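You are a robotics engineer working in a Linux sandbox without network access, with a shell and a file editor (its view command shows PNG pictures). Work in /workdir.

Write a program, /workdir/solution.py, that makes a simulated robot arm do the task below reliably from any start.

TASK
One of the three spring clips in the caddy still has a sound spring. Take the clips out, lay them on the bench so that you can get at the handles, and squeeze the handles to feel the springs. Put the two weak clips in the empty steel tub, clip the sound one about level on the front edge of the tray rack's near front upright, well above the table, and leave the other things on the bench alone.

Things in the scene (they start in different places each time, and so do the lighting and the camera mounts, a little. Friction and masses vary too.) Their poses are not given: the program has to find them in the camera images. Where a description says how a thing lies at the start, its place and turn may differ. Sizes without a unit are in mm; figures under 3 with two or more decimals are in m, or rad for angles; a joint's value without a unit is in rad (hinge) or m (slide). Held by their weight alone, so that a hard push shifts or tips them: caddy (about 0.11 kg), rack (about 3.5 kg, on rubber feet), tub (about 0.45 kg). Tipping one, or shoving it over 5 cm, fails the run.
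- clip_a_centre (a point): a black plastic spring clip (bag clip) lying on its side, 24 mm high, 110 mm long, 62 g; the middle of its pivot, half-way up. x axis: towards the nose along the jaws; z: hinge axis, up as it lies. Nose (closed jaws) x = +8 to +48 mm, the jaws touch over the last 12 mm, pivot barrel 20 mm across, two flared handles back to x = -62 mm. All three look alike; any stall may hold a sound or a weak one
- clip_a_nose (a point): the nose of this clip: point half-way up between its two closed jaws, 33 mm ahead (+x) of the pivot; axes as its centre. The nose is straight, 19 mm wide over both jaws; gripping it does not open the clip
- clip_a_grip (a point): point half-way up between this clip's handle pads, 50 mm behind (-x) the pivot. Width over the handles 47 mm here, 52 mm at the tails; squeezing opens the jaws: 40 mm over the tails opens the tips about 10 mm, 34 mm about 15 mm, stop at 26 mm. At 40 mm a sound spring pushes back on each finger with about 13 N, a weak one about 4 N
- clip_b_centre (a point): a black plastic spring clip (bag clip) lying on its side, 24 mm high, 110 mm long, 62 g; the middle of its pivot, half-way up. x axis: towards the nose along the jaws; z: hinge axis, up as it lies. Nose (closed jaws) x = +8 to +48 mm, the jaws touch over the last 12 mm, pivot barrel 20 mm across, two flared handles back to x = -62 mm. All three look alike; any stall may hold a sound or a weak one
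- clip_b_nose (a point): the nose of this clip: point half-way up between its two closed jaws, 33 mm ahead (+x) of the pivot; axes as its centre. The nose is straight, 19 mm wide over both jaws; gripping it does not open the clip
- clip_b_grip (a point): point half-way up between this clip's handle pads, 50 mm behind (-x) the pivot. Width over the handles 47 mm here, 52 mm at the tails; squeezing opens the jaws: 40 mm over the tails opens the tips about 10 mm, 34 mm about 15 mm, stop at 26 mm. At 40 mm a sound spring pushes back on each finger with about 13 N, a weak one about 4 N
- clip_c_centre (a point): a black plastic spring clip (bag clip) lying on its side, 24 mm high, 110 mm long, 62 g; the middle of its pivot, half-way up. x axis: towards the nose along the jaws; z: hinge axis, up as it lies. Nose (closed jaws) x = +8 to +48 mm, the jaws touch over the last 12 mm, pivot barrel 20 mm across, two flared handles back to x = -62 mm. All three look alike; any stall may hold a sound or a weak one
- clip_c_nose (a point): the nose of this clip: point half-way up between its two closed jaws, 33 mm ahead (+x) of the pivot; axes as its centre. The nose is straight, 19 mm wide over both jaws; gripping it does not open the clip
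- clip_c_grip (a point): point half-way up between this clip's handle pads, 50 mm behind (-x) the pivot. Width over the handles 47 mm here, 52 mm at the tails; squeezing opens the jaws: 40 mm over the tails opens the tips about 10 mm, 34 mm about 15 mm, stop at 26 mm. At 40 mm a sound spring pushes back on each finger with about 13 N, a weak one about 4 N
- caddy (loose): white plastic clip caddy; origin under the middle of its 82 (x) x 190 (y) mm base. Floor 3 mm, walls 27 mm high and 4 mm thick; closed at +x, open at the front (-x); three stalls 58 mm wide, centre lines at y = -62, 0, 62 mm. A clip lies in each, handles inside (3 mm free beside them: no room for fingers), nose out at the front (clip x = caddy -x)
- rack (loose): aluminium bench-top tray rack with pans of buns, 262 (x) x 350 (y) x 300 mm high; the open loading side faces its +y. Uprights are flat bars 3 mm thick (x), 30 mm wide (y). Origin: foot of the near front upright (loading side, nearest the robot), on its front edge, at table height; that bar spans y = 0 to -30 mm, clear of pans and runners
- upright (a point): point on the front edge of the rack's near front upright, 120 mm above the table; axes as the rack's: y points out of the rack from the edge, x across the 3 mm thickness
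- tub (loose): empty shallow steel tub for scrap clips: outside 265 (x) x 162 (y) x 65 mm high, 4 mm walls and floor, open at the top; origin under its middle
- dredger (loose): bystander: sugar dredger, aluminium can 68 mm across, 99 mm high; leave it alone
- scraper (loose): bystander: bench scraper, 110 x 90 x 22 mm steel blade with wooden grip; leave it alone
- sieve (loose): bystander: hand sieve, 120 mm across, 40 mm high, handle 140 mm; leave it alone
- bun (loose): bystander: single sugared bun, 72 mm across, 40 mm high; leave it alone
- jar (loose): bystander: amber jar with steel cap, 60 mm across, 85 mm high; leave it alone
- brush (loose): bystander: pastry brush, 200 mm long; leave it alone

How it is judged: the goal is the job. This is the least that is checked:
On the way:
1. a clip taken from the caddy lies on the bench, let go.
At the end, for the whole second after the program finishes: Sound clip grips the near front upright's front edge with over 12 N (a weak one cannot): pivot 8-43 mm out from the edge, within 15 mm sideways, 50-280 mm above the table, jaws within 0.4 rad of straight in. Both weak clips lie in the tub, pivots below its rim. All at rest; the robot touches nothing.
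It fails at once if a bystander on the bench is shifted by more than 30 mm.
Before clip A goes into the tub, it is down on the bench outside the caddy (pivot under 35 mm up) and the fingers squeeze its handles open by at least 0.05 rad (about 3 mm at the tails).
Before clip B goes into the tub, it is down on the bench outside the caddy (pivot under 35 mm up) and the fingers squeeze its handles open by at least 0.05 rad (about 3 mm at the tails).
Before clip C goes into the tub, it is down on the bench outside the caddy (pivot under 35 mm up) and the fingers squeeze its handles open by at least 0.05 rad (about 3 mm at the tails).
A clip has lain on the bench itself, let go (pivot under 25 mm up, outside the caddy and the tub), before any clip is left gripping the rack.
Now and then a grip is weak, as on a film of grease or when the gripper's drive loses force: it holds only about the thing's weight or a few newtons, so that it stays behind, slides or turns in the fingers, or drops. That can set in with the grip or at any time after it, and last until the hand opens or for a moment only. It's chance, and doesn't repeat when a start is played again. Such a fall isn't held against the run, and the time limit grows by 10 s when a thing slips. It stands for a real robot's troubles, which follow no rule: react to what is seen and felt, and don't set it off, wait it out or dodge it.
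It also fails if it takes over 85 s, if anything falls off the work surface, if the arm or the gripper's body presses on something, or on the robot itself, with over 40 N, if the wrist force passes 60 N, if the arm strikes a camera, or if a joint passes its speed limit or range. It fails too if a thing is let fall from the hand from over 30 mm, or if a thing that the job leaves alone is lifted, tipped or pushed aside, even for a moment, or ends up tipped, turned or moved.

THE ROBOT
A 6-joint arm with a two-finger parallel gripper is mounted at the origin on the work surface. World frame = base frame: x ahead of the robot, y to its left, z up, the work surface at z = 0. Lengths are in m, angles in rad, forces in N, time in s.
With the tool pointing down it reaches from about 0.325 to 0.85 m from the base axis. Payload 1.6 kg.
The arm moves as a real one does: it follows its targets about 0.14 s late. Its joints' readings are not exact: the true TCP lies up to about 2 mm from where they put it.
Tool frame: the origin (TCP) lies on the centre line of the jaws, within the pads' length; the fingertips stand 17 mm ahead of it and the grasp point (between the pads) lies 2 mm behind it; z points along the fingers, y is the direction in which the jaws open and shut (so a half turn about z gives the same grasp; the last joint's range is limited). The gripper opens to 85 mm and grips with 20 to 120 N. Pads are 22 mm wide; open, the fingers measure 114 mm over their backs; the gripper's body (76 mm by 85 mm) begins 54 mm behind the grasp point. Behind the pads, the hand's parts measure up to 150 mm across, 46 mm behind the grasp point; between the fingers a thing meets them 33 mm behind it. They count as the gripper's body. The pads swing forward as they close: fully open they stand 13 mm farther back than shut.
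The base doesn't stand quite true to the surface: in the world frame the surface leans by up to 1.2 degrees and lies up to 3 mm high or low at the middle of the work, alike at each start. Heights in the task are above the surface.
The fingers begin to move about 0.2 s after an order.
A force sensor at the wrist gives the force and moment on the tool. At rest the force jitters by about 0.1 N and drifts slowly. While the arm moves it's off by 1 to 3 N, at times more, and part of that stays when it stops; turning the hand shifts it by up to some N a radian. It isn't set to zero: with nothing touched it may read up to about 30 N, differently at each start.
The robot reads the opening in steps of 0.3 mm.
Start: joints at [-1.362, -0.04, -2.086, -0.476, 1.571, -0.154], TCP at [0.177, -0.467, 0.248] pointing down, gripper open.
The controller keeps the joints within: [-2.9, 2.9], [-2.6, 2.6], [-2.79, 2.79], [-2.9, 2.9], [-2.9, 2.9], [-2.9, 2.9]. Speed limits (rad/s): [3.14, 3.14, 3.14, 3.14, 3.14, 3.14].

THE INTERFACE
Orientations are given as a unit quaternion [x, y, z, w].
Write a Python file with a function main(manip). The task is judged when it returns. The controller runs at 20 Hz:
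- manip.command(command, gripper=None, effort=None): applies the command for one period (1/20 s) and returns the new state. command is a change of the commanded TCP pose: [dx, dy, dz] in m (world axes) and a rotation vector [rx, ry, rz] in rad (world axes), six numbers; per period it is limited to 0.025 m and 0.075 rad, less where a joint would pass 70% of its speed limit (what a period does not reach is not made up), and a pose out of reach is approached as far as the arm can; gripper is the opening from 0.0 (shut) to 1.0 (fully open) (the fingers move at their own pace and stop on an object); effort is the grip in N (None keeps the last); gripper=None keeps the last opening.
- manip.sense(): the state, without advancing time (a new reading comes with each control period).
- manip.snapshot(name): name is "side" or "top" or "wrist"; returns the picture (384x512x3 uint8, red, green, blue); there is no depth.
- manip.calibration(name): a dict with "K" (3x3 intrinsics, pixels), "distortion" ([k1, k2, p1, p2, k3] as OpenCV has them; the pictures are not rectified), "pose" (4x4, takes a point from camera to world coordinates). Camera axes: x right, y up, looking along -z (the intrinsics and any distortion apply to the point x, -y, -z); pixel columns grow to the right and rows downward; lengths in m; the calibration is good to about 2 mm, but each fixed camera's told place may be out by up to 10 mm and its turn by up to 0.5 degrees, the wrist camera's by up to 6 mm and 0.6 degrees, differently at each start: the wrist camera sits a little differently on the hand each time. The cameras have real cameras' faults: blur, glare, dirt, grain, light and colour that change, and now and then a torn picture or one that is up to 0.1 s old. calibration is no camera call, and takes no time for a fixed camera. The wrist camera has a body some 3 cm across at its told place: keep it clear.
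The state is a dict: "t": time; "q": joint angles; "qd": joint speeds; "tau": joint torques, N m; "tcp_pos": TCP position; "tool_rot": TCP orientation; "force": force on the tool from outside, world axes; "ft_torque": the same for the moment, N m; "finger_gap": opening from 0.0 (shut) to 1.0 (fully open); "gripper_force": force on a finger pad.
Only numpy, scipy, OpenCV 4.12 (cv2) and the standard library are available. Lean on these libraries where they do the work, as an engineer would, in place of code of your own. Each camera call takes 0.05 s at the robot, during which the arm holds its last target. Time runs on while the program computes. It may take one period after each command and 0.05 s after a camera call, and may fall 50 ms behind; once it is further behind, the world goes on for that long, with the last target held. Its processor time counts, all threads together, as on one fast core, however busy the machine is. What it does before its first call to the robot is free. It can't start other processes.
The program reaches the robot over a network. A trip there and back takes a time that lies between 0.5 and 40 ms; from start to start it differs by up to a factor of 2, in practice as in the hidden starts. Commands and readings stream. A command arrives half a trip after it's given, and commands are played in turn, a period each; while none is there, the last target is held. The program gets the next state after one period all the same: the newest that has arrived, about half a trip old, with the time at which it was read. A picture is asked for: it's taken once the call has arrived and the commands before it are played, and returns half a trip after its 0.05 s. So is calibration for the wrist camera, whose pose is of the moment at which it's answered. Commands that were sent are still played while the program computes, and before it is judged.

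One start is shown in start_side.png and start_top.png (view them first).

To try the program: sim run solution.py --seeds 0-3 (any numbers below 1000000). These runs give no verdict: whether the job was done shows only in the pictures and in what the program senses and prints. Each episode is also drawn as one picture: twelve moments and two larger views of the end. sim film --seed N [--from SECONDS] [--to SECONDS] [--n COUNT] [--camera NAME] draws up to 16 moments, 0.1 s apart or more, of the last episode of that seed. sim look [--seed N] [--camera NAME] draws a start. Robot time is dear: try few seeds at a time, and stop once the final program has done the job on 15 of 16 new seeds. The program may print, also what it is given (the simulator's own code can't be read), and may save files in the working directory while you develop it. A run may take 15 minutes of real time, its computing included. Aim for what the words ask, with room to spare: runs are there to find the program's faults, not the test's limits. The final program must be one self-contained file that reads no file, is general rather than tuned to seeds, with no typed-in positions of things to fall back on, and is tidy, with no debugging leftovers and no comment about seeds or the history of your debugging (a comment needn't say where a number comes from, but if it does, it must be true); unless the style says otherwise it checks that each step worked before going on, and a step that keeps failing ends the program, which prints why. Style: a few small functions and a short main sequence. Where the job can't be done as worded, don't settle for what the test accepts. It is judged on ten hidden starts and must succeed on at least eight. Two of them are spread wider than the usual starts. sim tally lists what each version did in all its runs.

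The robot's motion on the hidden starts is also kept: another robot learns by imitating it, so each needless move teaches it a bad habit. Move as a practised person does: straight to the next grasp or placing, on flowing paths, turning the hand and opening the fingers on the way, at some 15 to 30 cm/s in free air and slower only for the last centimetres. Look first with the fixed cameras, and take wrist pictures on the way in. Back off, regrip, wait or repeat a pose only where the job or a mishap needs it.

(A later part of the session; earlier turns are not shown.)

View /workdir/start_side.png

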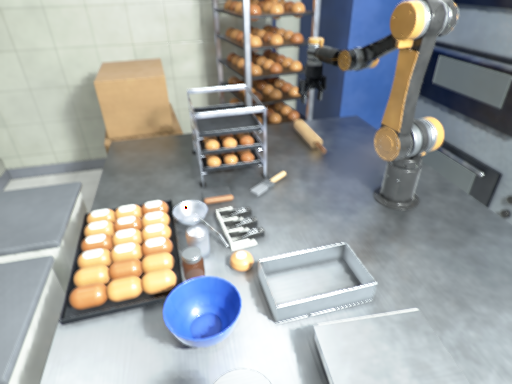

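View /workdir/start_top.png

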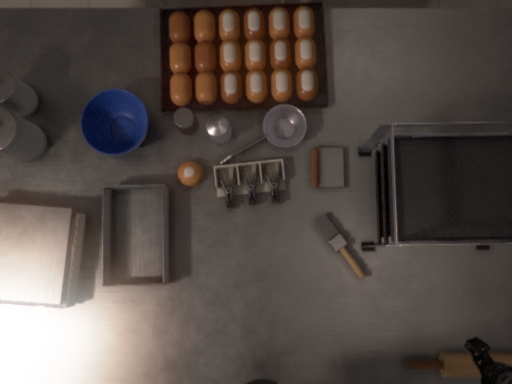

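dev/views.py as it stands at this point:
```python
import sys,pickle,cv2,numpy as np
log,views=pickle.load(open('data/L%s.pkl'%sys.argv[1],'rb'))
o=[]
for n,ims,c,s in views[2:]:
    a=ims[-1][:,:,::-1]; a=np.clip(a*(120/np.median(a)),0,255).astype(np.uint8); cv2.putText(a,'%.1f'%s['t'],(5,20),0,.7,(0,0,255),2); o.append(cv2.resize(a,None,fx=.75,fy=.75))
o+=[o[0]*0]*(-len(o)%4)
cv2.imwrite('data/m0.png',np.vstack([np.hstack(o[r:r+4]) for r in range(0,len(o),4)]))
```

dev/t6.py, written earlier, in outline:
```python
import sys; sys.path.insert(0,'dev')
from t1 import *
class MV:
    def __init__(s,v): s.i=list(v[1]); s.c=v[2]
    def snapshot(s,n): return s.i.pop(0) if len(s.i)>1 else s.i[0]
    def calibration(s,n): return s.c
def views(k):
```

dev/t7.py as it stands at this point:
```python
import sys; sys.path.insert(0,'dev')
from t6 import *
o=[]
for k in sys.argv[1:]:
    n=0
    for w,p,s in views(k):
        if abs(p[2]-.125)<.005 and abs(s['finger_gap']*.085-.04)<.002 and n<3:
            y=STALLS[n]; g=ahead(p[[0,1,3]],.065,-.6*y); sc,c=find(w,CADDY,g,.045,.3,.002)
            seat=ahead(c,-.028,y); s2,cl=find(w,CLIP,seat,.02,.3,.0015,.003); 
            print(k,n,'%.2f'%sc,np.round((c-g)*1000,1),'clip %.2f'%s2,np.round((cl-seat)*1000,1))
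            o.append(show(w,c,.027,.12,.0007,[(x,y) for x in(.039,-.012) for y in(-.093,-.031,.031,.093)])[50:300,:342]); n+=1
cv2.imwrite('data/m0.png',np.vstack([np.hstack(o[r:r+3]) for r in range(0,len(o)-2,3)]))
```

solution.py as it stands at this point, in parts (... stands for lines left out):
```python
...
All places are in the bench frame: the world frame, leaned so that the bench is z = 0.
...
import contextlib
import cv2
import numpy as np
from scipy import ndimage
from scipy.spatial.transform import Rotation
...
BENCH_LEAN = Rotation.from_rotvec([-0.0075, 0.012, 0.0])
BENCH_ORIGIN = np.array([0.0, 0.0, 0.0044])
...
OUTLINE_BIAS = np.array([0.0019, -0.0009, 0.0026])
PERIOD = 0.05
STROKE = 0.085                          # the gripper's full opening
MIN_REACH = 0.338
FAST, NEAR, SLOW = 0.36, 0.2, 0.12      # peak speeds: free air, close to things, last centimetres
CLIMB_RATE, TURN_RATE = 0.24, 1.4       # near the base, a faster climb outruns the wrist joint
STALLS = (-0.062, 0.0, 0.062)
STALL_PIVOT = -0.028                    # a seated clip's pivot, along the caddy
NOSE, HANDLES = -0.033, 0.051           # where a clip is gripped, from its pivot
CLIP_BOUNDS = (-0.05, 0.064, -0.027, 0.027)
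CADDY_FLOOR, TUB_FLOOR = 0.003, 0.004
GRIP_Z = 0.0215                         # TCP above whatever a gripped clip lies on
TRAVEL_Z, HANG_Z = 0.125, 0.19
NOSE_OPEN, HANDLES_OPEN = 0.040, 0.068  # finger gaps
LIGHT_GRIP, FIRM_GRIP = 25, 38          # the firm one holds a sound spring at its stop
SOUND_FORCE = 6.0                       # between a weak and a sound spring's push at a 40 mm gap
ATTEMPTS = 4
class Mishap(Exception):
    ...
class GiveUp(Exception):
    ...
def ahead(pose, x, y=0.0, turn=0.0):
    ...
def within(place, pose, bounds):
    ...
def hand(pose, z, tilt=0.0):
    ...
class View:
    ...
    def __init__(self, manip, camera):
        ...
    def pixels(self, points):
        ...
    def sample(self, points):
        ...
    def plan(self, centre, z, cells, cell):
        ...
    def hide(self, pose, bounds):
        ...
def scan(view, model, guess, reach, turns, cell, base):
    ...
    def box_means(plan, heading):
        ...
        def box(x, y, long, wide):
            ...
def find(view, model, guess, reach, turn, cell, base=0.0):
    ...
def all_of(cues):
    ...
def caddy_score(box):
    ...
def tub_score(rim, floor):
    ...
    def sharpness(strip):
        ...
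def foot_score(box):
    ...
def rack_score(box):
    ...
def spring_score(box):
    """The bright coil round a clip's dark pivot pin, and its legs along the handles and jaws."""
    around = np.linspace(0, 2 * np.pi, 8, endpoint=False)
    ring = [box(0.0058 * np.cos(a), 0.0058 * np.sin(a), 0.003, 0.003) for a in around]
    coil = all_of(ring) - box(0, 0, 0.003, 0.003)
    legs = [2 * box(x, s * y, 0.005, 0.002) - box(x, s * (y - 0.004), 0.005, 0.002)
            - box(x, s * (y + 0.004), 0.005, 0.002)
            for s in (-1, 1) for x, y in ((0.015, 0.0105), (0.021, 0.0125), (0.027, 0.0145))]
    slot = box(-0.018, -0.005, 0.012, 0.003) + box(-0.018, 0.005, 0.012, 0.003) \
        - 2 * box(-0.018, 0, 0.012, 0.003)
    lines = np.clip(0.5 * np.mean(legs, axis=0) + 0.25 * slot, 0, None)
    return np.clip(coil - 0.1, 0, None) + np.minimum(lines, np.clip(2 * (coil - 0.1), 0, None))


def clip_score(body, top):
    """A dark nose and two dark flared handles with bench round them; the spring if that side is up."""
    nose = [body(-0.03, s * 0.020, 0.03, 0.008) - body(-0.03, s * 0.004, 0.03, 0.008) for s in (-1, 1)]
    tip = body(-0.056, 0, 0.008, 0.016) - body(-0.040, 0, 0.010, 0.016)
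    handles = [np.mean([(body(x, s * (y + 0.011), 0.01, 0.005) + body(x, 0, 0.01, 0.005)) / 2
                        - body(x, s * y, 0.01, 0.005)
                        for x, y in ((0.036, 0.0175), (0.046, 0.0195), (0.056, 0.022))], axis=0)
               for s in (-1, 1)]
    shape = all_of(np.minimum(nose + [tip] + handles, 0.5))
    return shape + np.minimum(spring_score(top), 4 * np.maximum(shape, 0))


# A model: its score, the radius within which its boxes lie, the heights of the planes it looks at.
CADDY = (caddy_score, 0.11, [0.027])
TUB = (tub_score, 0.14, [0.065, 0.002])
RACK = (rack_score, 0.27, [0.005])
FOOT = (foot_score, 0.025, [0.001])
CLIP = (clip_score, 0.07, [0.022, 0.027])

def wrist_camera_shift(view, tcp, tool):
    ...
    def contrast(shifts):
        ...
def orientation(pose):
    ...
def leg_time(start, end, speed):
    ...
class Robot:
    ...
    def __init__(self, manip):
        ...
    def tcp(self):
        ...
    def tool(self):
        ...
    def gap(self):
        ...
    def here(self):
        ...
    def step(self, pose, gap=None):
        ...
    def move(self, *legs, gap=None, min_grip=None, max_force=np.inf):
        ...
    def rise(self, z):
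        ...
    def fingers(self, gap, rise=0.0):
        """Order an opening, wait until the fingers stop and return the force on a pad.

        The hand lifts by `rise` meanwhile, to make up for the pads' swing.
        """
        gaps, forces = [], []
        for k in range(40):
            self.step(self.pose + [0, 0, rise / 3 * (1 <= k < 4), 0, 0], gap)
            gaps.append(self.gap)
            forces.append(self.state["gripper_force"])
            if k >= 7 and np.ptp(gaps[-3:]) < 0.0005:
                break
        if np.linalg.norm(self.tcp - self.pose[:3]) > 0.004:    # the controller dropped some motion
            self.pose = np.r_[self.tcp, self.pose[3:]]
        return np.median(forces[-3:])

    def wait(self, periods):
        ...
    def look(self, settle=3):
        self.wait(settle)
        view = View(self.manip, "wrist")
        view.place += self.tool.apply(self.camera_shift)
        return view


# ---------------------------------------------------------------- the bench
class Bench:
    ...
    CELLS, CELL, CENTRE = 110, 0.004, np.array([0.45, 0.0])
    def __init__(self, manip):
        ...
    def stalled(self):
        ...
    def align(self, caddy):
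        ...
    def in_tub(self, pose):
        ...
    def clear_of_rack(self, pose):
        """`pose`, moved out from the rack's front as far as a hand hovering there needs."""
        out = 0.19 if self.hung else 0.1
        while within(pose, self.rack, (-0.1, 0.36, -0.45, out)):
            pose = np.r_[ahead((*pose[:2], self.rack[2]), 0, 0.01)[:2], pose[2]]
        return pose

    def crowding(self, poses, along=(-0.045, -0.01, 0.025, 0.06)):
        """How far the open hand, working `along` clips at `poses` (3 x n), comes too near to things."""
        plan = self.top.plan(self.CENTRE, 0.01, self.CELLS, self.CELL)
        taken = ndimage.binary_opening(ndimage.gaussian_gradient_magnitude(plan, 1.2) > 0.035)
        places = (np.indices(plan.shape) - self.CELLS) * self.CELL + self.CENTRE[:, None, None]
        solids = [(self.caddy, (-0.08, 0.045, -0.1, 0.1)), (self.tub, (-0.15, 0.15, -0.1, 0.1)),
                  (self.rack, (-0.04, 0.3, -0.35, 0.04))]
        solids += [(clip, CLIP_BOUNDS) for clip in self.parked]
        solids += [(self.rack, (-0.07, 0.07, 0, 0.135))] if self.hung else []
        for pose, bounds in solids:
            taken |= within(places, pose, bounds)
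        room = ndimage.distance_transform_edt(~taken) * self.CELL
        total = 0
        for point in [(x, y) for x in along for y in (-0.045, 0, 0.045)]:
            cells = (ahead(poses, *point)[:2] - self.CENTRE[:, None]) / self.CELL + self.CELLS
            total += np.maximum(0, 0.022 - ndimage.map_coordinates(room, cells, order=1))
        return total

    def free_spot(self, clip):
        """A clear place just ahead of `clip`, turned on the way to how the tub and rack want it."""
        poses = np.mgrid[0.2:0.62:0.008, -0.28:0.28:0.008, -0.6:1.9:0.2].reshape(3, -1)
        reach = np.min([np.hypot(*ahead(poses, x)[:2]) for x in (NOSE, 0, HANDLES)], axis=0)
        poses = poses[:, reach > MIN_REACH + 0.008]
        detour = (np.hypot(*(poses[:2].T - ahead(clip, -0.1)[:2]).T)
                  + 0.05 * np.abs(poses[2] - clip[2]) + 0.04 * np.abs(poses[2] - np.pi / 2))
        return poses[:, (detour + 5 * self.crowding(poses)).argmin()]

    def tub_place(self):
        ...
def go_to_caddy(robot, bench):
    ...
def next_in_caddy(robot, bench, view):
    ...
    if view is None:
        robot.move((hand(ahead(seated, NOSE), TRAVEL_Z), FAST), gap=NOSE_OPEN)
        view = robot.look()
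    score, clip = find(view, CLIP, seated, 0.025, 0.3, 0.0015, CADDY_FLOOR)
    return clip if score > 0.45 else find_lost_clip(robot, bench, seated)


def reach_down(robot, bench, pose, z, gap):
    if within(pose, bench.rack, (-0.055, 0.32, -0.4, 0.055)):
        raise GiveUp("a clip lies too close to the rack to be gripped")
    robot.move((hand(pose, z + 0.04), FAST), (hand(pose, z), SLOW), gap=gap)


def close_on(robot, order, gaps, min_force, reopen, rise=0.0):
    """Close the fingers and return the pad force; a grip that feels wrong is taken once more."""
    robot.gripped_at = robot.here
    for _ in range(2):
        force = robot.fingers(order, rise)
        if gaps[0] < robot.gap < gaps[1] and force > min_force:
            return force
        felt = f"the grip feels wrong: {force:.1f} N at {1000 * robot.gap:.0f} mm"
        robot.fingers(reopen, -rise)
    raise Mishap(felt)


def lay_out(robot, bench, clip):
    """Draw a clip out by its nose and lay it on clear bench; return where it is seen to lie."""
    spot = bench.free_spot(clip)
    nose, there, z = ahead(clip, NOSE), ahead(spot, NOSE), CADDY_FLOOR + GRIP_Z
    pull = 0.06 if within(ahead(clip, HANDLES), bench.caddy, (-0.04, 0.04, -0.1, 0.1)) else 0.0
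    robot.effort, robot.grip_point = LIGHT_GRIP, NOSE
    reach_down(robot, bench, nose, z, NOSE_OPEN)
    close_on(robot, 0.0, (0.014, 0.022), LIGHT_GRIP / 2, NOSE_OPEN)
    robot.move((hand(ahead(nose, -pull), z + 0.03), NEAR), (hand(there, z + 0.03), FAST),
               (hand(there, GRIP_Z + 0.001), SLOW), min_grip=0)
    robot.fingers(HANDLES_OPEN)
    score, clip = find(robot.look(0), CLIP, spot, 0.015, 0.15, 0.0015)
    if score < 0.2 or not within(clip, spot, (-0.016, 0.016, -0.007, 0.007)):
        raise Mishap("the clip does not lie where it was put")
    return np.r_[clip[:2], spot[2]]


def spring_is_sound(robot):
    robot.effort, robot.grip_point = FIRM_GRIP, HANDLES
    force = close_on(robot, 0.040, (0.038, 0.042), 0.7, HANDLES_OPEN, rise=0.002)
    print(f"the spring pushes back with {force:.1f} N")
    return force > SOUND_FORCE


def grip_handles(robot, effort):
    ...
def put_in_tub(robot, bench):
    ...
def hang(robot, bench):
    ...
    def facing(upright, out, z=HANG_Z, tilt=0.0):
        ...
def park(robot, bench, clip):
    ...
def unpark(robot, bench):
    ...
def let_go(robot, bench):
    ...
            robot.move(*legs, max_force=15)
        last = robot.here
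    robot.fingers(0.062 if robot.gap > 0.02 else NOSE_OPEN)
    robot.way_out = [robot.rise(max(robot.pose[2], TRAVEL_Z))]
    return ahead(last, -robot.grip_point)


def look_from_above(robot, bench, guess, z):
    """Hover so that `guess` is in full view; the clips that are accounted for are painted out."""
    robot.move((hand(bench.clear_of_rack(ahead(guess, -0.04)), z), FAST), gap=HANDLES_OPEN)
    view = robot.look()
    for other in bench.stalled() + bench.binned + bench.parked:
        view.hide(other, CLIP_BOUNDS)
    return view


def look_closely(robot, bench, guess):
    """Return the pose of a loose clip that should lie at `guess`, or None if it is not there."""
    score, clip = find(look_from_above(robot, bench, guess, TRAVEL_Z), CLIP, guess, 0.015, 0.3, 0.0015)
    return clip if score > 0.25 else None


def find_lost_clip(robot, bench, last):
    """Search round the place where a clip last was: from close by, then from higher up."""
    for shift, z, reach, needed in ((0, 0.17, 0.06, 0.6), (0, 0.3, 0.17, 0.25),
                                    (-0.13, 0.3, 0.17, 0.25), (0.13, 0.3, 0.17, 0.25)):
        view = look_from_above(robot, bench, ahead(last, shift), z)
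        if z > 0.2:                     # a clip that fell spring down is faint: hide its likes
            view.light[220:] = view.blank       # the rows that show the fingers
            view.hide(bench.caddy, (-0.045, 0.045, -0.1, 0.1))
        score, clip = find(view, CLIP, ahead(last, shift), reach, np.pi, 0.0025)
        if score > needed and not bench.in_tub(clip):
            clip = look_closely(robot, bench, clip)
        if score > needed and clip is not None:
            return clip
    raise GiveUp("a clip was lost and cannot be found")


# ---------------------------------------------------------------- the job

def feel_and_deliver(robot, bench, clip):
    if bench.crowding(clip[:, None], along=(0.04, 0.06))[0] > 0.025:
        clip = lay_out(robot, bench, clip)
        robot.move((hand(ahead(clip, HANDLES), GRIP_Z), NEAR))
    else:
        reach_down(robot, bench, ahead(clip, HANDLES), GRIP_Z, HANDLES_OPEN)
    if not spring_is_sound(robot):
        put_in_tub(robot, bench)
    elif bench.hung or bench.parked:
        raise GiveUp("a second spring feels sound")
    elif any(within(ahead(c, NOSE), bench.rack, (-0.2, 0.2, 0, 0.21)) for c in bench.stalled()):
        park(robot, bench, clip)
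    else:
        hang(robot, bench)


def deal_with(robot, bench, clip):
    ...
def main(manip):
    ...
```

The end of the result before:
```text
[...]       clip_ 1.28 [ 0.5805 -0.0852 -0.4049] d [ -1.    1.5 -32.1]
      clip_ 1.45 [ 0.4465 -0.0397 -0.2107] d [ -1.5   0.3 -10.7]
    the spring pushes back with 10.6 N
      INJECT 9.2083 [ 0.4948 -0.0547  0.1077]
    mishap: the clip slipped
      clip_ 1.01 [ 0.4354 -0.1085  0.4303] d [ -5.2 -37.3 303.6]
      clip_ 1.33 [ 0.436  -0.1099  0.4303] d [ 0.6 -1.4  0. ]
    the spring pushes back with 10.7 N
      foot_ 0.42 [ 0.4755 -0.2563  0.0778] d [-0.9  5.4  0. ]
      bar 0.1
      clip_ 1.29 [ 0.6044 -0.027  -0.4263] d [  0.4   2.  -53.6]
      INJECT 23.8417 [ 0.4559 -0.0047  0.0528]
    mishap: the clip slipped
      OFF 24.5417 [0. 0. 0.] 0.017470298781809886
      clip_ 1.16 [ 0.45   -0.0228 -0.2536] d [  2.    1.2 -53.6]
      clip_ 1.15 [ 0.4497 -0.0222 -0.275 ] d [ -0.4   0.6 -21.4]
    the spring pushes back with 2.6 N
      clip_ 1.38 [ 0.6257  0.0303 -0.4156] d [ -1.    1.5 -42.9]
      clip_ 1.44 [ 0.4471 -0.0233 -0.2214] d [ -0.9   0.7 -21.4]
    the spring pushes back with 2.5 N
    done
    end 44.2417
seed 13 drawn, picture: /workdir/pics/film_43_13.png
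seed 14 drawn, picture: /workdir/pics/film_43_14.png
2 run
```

```bash
cd /workdir; python3 dev/views.py 12; cp data/m0.png data/m1.png; python3 dev/views.py 13
```

View /workdir/data/m1.png

View /workdir/data/m0.png

View /workdir/pics/film_41_12.png

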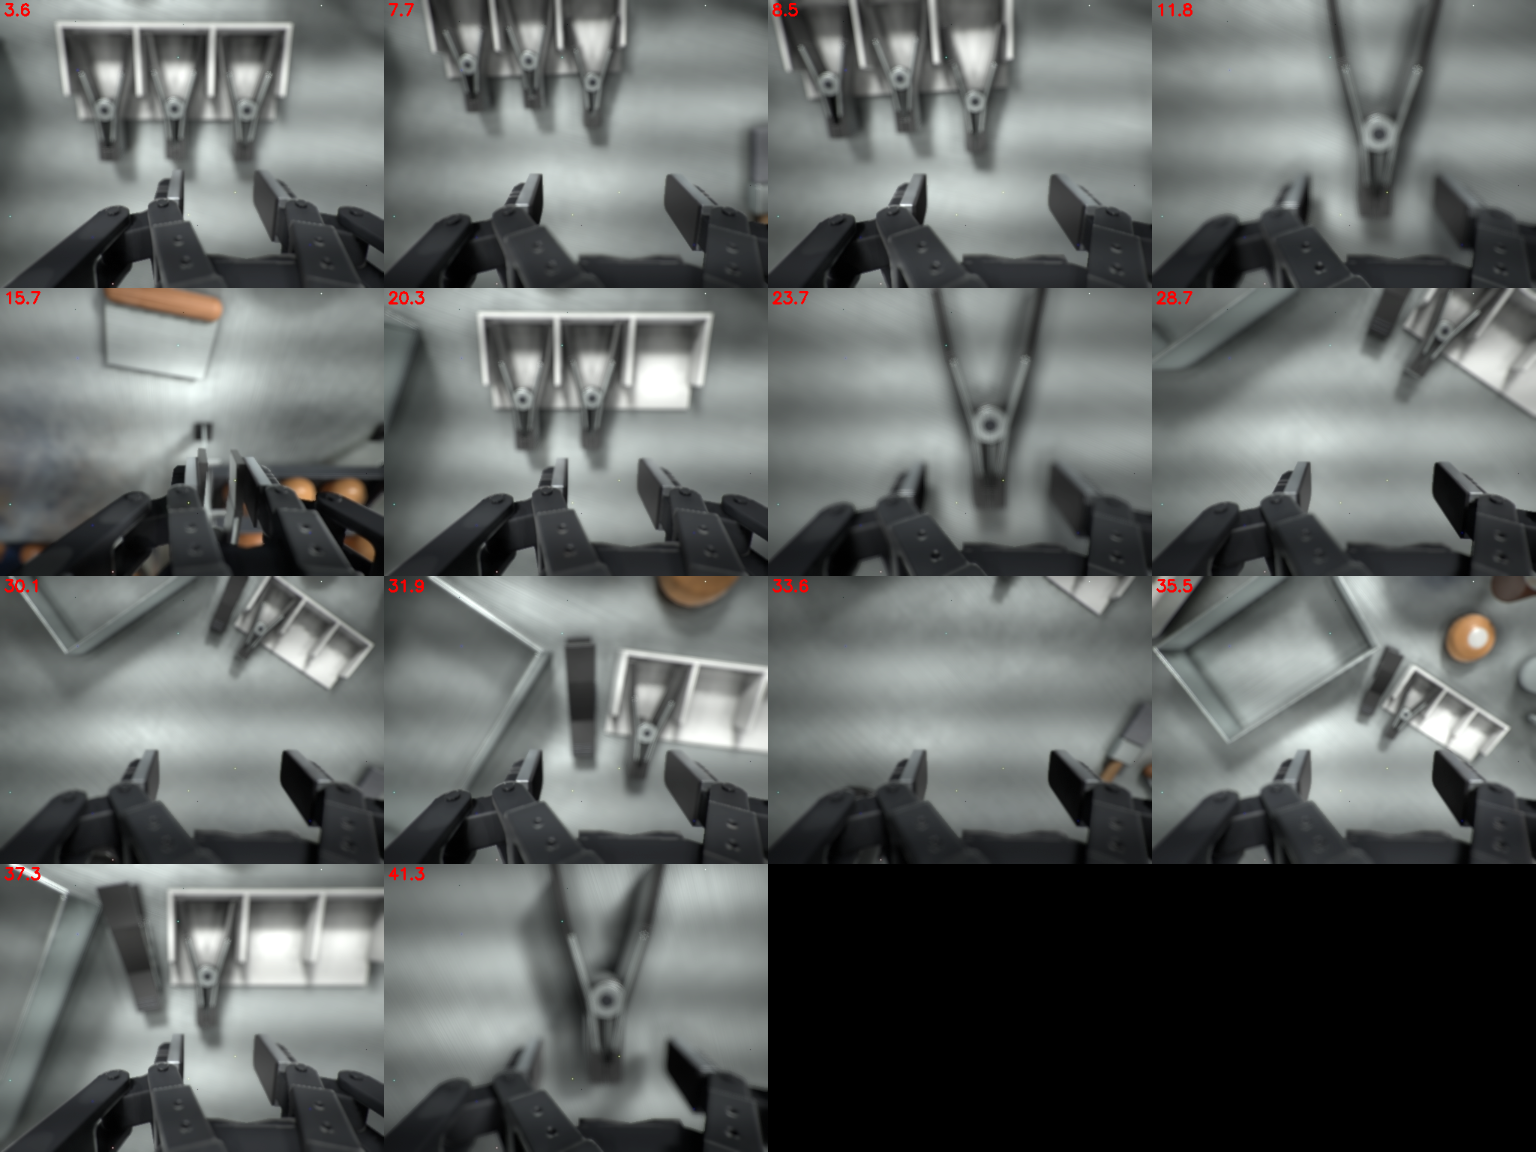

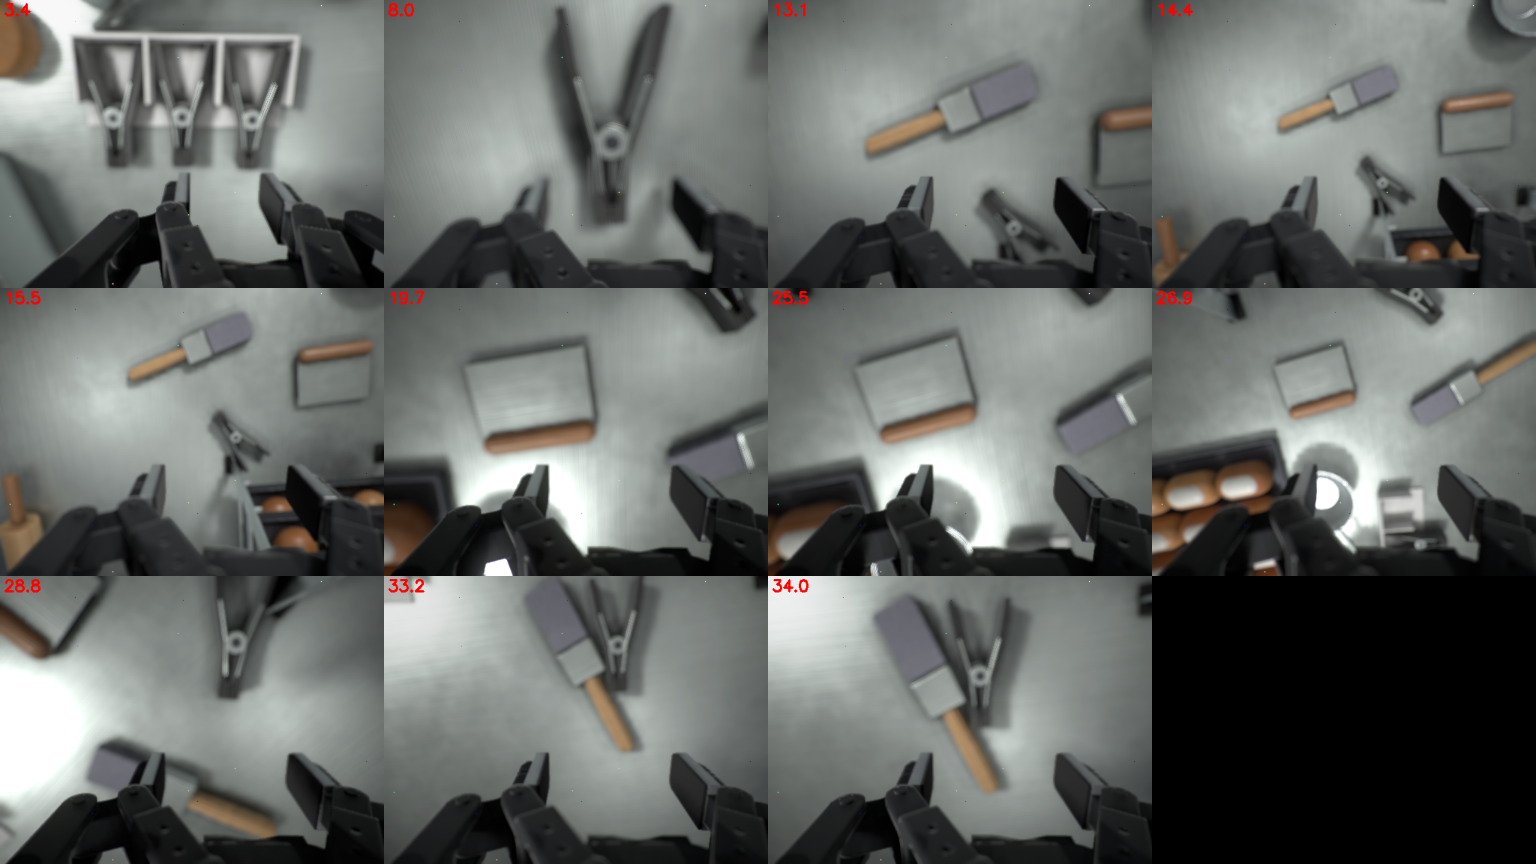

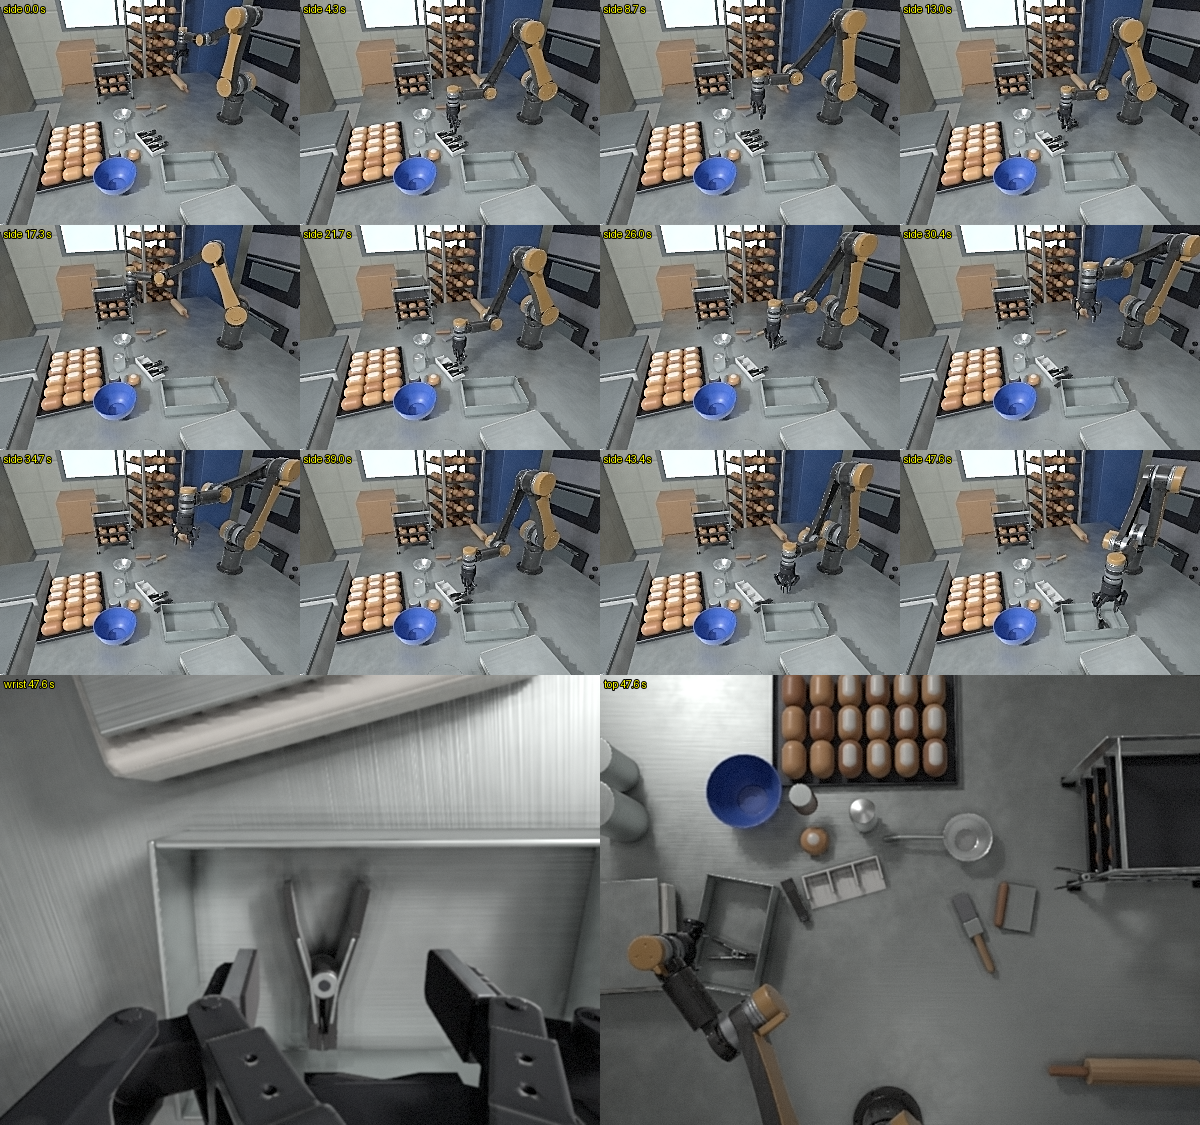

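```bash
cd /workdir; python3 - <<'E'
s=open('solution.py').read()
def rep(a,b):
    global s
    assert s.count(a)==1,(a,s.count(a)); s=s.replace(a,b)
rep('''        if np.linalg.norm(self.tcp - self.pose[:3]) > 0.004:    # the controller dropped some motion
            self.pose = np.r_[self.tcp, self.pose[3:]]
''','')
rep('''        view.place += self.tool.apply(self.camera_shift)
''','''        view.place += self.tool.apply(self.camera_shift)
        self.state = self.manip.sense()
        if np.linalg.norm(self.tcp - self.pose[:3]) > 0.0035:   # the controller dropped some motion
            self.pose = np.r_[self.tcp, self.pose[3:]]
''')
a=s.index('    def crowding'); b=s.index('    def free_spot')
s=s[:a]+'''    def room(self, poses, points):
        """The distance from `points` on clips at `poses` (3 x n) to the nearest other thing."""
        plan = self.top.plan(self.CENTRE, 0.01, self.CELLS, self.CELL)
        taken = ndimage.binary_opening(ndimage.gaussian_gradient_magnitude(plan, 1.2) > 0.035)
        places = (np.indices(plan.shape) - self.CELLS) * self.CELL + self.CENTRE[:, None, None]
        solids = [(self.caddy, (-0.08, 0.045, -0.1, 0.1)), (self.tub, (-0.15, 0.15, -0.1, 0.1)),
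                  (self.rack, (-0.04, 0.3, -0.35, 0.04))]
        solids += [(clip, CLIP_BOUNDS) for clip in self.parked]
        solids += [(self.rack, (-0.07, 0.07, 0, 0.135))] if self.hung else []
        for pose, bounds in solids:
            taken |= within(places, pose, bounds)
        distance = ndimage.distance_transform_edt(~taken) * self.CELL
        cells = [(ahead(poses, *p)[:2] - self.CENTRE[:, None]) / self.CELL + self.CELLS for p in points]
        return np.array([ndimage.map_coordinates(distance, cell, order=1) for cell in cells])

    def crowding(self, poses, along=(-0.045, -0.01, 0.025, 0.06)):
        """How far the open hand, working `along` clips at `poses`, comes too near to things."""
        room = self.room(poses, [(x, y) for x in along for y in (-0.045, 0, 0.045)])
        return np.maximum(0, 0.022 - room).sum(axis=0)

    def is_clip(self, score, pose):
        """A clip lying spring down matches faintly: believe that only where all was bare before."""
        if score > 0.6 or score < 0.27:
            return score > 0.6
        points = [(-0.04, 0), (0, 0), (0.05, -0.02), (0.05, 0.02)]
        return (all(self.in_tub(ahead(pose, *point)) for point in points)
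                or np.count_nonzero(self.room(pose[:, None], points)) >= 3)

'''+s[b:]
a=s.index('def reach_down'); b=s.index('def close_on')
s=s[:a]+'''def reach_down(robot, bench, clip, point, z, gap):
    """Bring the open fingers down round the clip, at `point` along it."""
    grip = ahead(clip, point)
    if within(grip, bench.rack, (-0.055, 0.32, -0.4, 0.055)):
        raise GiveUp("a clip lies too close to the rack to be gripped")
    robot.grip_point, robot.gripped_at = point, grip
    robot.move((hand(grip, z + 0.04), FAST), (hand(grip, z), SLOW), gap=gap, max_force=10)


'''+s[b:]
rep("    robot.gripped_at = robot.here\n    for _ in range(2)","    for _ in range(2)")
rep('''    robot.effort, robot.grip_point = LIGHT_GRIP, NOSE
    reach_down(robot, bench, nose, z, NOSE_OPEN)''','''    robot.effort = LIGHT_GRIP
    reach_down(robot, bench, clip, NOSE, z, NOSE_OPEN)''')
rep("reach_down(robot, bench, ahead(clip, HANDLES), GRIP_Z, HANDLES_OPEN)","reach_down(robot, bench, clip, HANDLES, GRIP_Z, HANDLES_OPEN)")
rep("robot.effort, robot.grip_point = FIRM_GRIP, HANDLES","robot.effort, robot.grip_point, robot.gripped_at = FIRM_GRIP, HANDLES, robot.here")
a=s.index('def look_from_above'); b=s.index('# ---------------------------------------------------------------- the job')
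s=s[:a]+'''def look_from_above(robot, bench, guess, z):
    """Hover so that `guess` is in full view; the clips that are accounted for are painted out."""
    robot.move((hand(bench.clear_of_rack(ahead(guess, -0.03)), z), FAST), gap=HANDLES_OPEN)
    view = robot.look()
    for other in bench.stalled() + bench.binned + bench.parked:
        view.hide(other, CLIP_BOUNDS)
    return view


def look_closely(robot, bench, guess):
    """Return the pose of a loose clip that should lie at `guess`, or None if it is not there."""
    view = look_from_above(robot, bench, guess, TRAVEL_Z)
    score, clip = find(view, CLIP, guess, 0.015, 0.3, 0.0015)
    return clip if bench.is_clip(score, clip) else None


def find_lost_clip(robot, bench, last):
    """Search round the place where a clip last was: from close by, then from higher up."""
    for shift, z, reach in ((0, 0.17, 0.07), (0, 0.3, 0.18), (-0.13, 0.3, 0.18), (0.13, 0.3, 0.18)):
        view = look_from_above(robot, bench, ahead(last, shift), z)
        view.light[215:, :240] = view.light[215:, 345:] = view.light[320:] = view.blank  # the hand
        for _ in range(3):
            score, clip = find(view, CLIP, ahead(last, shift), reach, np.pi, 0.0025)
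            if score < 0.27:
                break
            seen = look_closely(robot, bench, clip) if bench.is_clip(score, clip) else None
            if seen is not None:
                return seen
            view.hide(clip, (-0.05, 0, -0.012, 0.012))
    raise GiveUp("a clip was lost and cannot be found")


'''+s[b:]
open('solution.py','w').write(s)
E
cat > dev/t9.py <<'E'
import sys; sys.path.insert(0,'dev')
from t6 import *
o=[]
for k in sys.argv[1:]:
    b=Bench(M(load(int(k)))); VV=views(k); b.align(find(VV[0][0],CADDY,b.caddy,.035,.1,.002)[1])
    for w,p,s in VV:
        if p[4]>.3 or p[2]<.05 or s['finger_gap']<.7: continue
        w.light[215:, :240] = w.light[215:, 345:] = w.light[320:] = w.blank
        a=cv2.cvtColor(np.clip((w.light-w.blank)*130+150,0,255).astype(np.uint8),8)[:320].copy()
        g=ahead(p[[0,1,3]],.03)
        for j in range(3):
            sc,c=find(w,CLIP,g,.18 if p[2]>.2 else .07,np.pi,.0025)
            if sc<.27: break
            P=np.array([(*ahead(c,*q)[:2],.024) for q in((.062,.026),(0,.01),(-.048,.01),(-.048,-.01),(0,-.01),(.062,-.026))])
            U=np.int32(w.pixels(P)).T.copy(); cv2.polylines(a,[U],False,(0,0,255) if b.is_clip(sc,c) else (255,0,0)); cv2.putText(a,'%.2f'%sc,tuple(U[2].tolist()),0,.6,(0,255,255),2); w.hide(c,(-.05,0,-.012,.012))
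        o.append(cv2.resize(a,None,fx=.75,fy=.75))
o+=[o[0]*0]*(-len(o)%4)
cv2.imwrite('data/m0.png',np.vstack([np.hstack(o[r:r+4]) for r in range(0,len(o),4)]))
E
python3 dev/t9.py 12 13 14
```

View /workdir/data/m0.png

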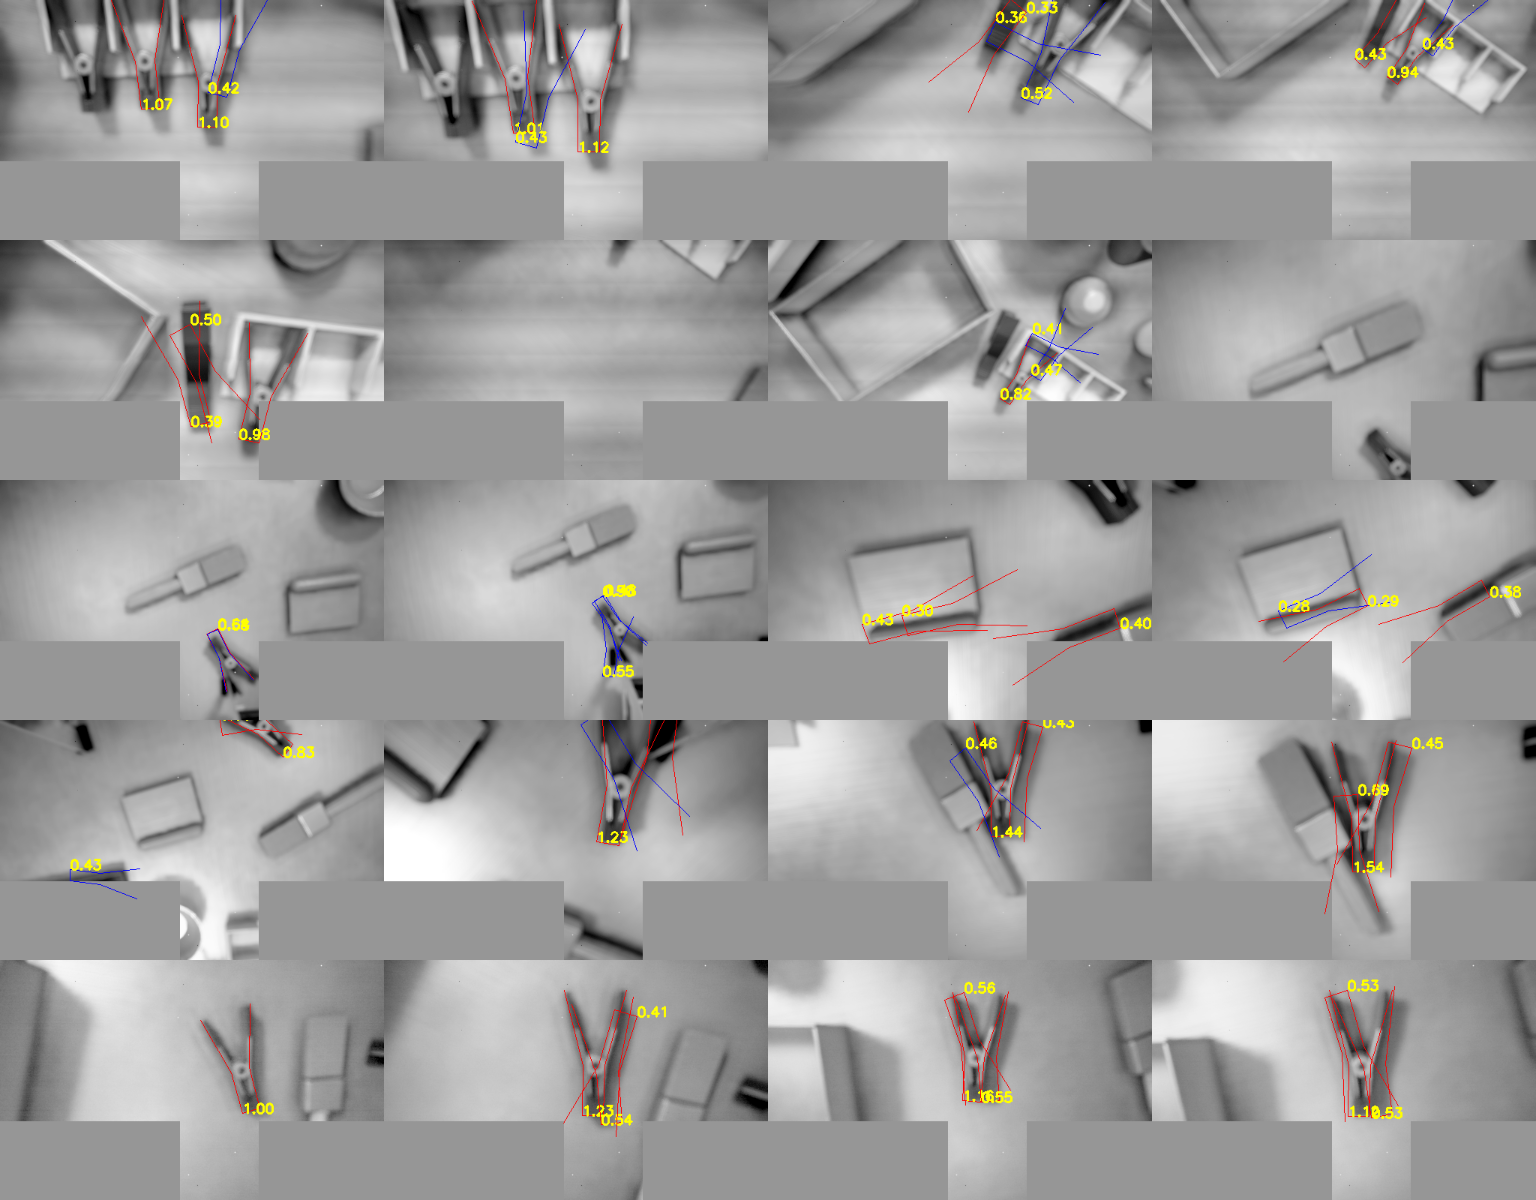

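```bash
cd /workdir; python3 - <<'E'
s=open('solution.py').read()
def rep(a,b):
    global s
    assert s.count(a)==1,(a,s.count(a)); s=s.replace(a,b)
rep("    return np.clip(coil - 0.1, 0, None) + np.minimum(lines, np.clip(2 * (coil - 0.1), 0, None))","    return np.clip(4 * coil - 0.6, 0, 1) * (coil + lines)")
a=s.index("    handles = [np.mean([(body"); b=s.index('# A model:')
s=s[:a]+'''    handles = [np.mean([body(x, s * (y + out), 0.01, 0.005) - body(x, s * y, 0.01, 0.005)
                        for x, y in ((0.036, 0.0175), (0.046, 0.0195), (0.056, 0.022))], axis=0)
               for s in (-1, 1) for out in (-0.016, 0.016)]
    cues = np.minimum(nose + [tip] + handles, 0.5)
    mean = cues.mean(axis=0)
    return (2 * cues.min(axis=0) + mean) / 3 + np.clip(spring_score(top), 0, 5 * np.maximum(mean, 0))


'''+s[b:]
rep('''                or np.count_nonzero(self.room(pose[:, None], points)) >= 3)''','''                or self.room(pose[:, None], points).min() > 0)''')
open('solution.py','w').write(s)
E
python3 dev/t7.py 6 8 11 3; python3 dev/t6.py 2 4 5 | cut -c1-40
sed -i 's/if sc<.27: break/if sc<.15: break/; s/^o=\[\]/o=[]; import solution; solution.spring_score=lambda b:0/' dev/t9.py;  python3 dev/t9.py 12 13 14
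```

View /workdir/data/m0.png

```text
6 0 0.69 [0.1 1.3 0. ] clip 1.23 [  2.   -0.2 -32.1]
6 1 0.44 [-2.7  0.1  9.1] clip 1.58 [  1.   -0.6 -42.9]
6 2 0.24 [-2.1 -1.9  0. ] clip 1.29 [  0.    0.  -21.4]
8 0 0.64 [ -3.3   3.  -18.2] clip 1.56 [  1.6   0.  -10.7]
8 1 0.38 [-3.4  0.4  0. ] clip 1.78 [  0.    0.  -21.4]
8 2 0.18 [-4.   0.5 -9.1] clip 1.92 [-0.3 -2.5  0. ]
11 0 0.63 [ 7.3  1.8 -9.1] clip 1.32 [  0.5   0.8 -32.1]
11 1 0.39 [-2.1  0.4  0. ] clip 1.30 [ 0.7 -0.9 10.7]
11 2 0.23 [-2.3  1.3 -9.1] clip 1.76 [ -0.6  -2.  -10.7]
3 0 0.56 [-0.9  6.   0. ] clip 1.31 [  0.    0.  -32.1]
3 1 0.36 [-6.   0.4  0. ] clip 1.53 [  0.   -1.  -21.4]
3 2 0.25 [ -4.3 -24.9   0. ] clip 1.53 [ -1.   -0.5 -42.9]
2 clip 1.26 [-3.0, -0.5, -21.4] 0.90 [-2
2 foot 0.21069479
2 clip 1.10 [-4.5, 0.5, -10.7] 0.74 [-4.
2 clip 1.14 [-4.5, 0.9, 10.7] 0.78 [-4.3
4 clip 1.44 [-3.0, 0.0, -32.1] 1.11 [-2.
4 clip 1.47 [-2.5, 0.5, -10.7] 1.15 [-2.
4 foot 0.29876995
4 clip 1.39 [-4.0, -0.1, 10.7] 0.98 [-4.
5 clip 1.40 [-3.0, 0.5, -10.7] 1.01 [-3.
5 foot 0.30031097
5 clip 1.47 [-4.0, 0.5, 0.0] 1.08 [-4.0,
5 clip 1.32 [-3.5, -0.1, 21.4] 1.04 [-3.
```

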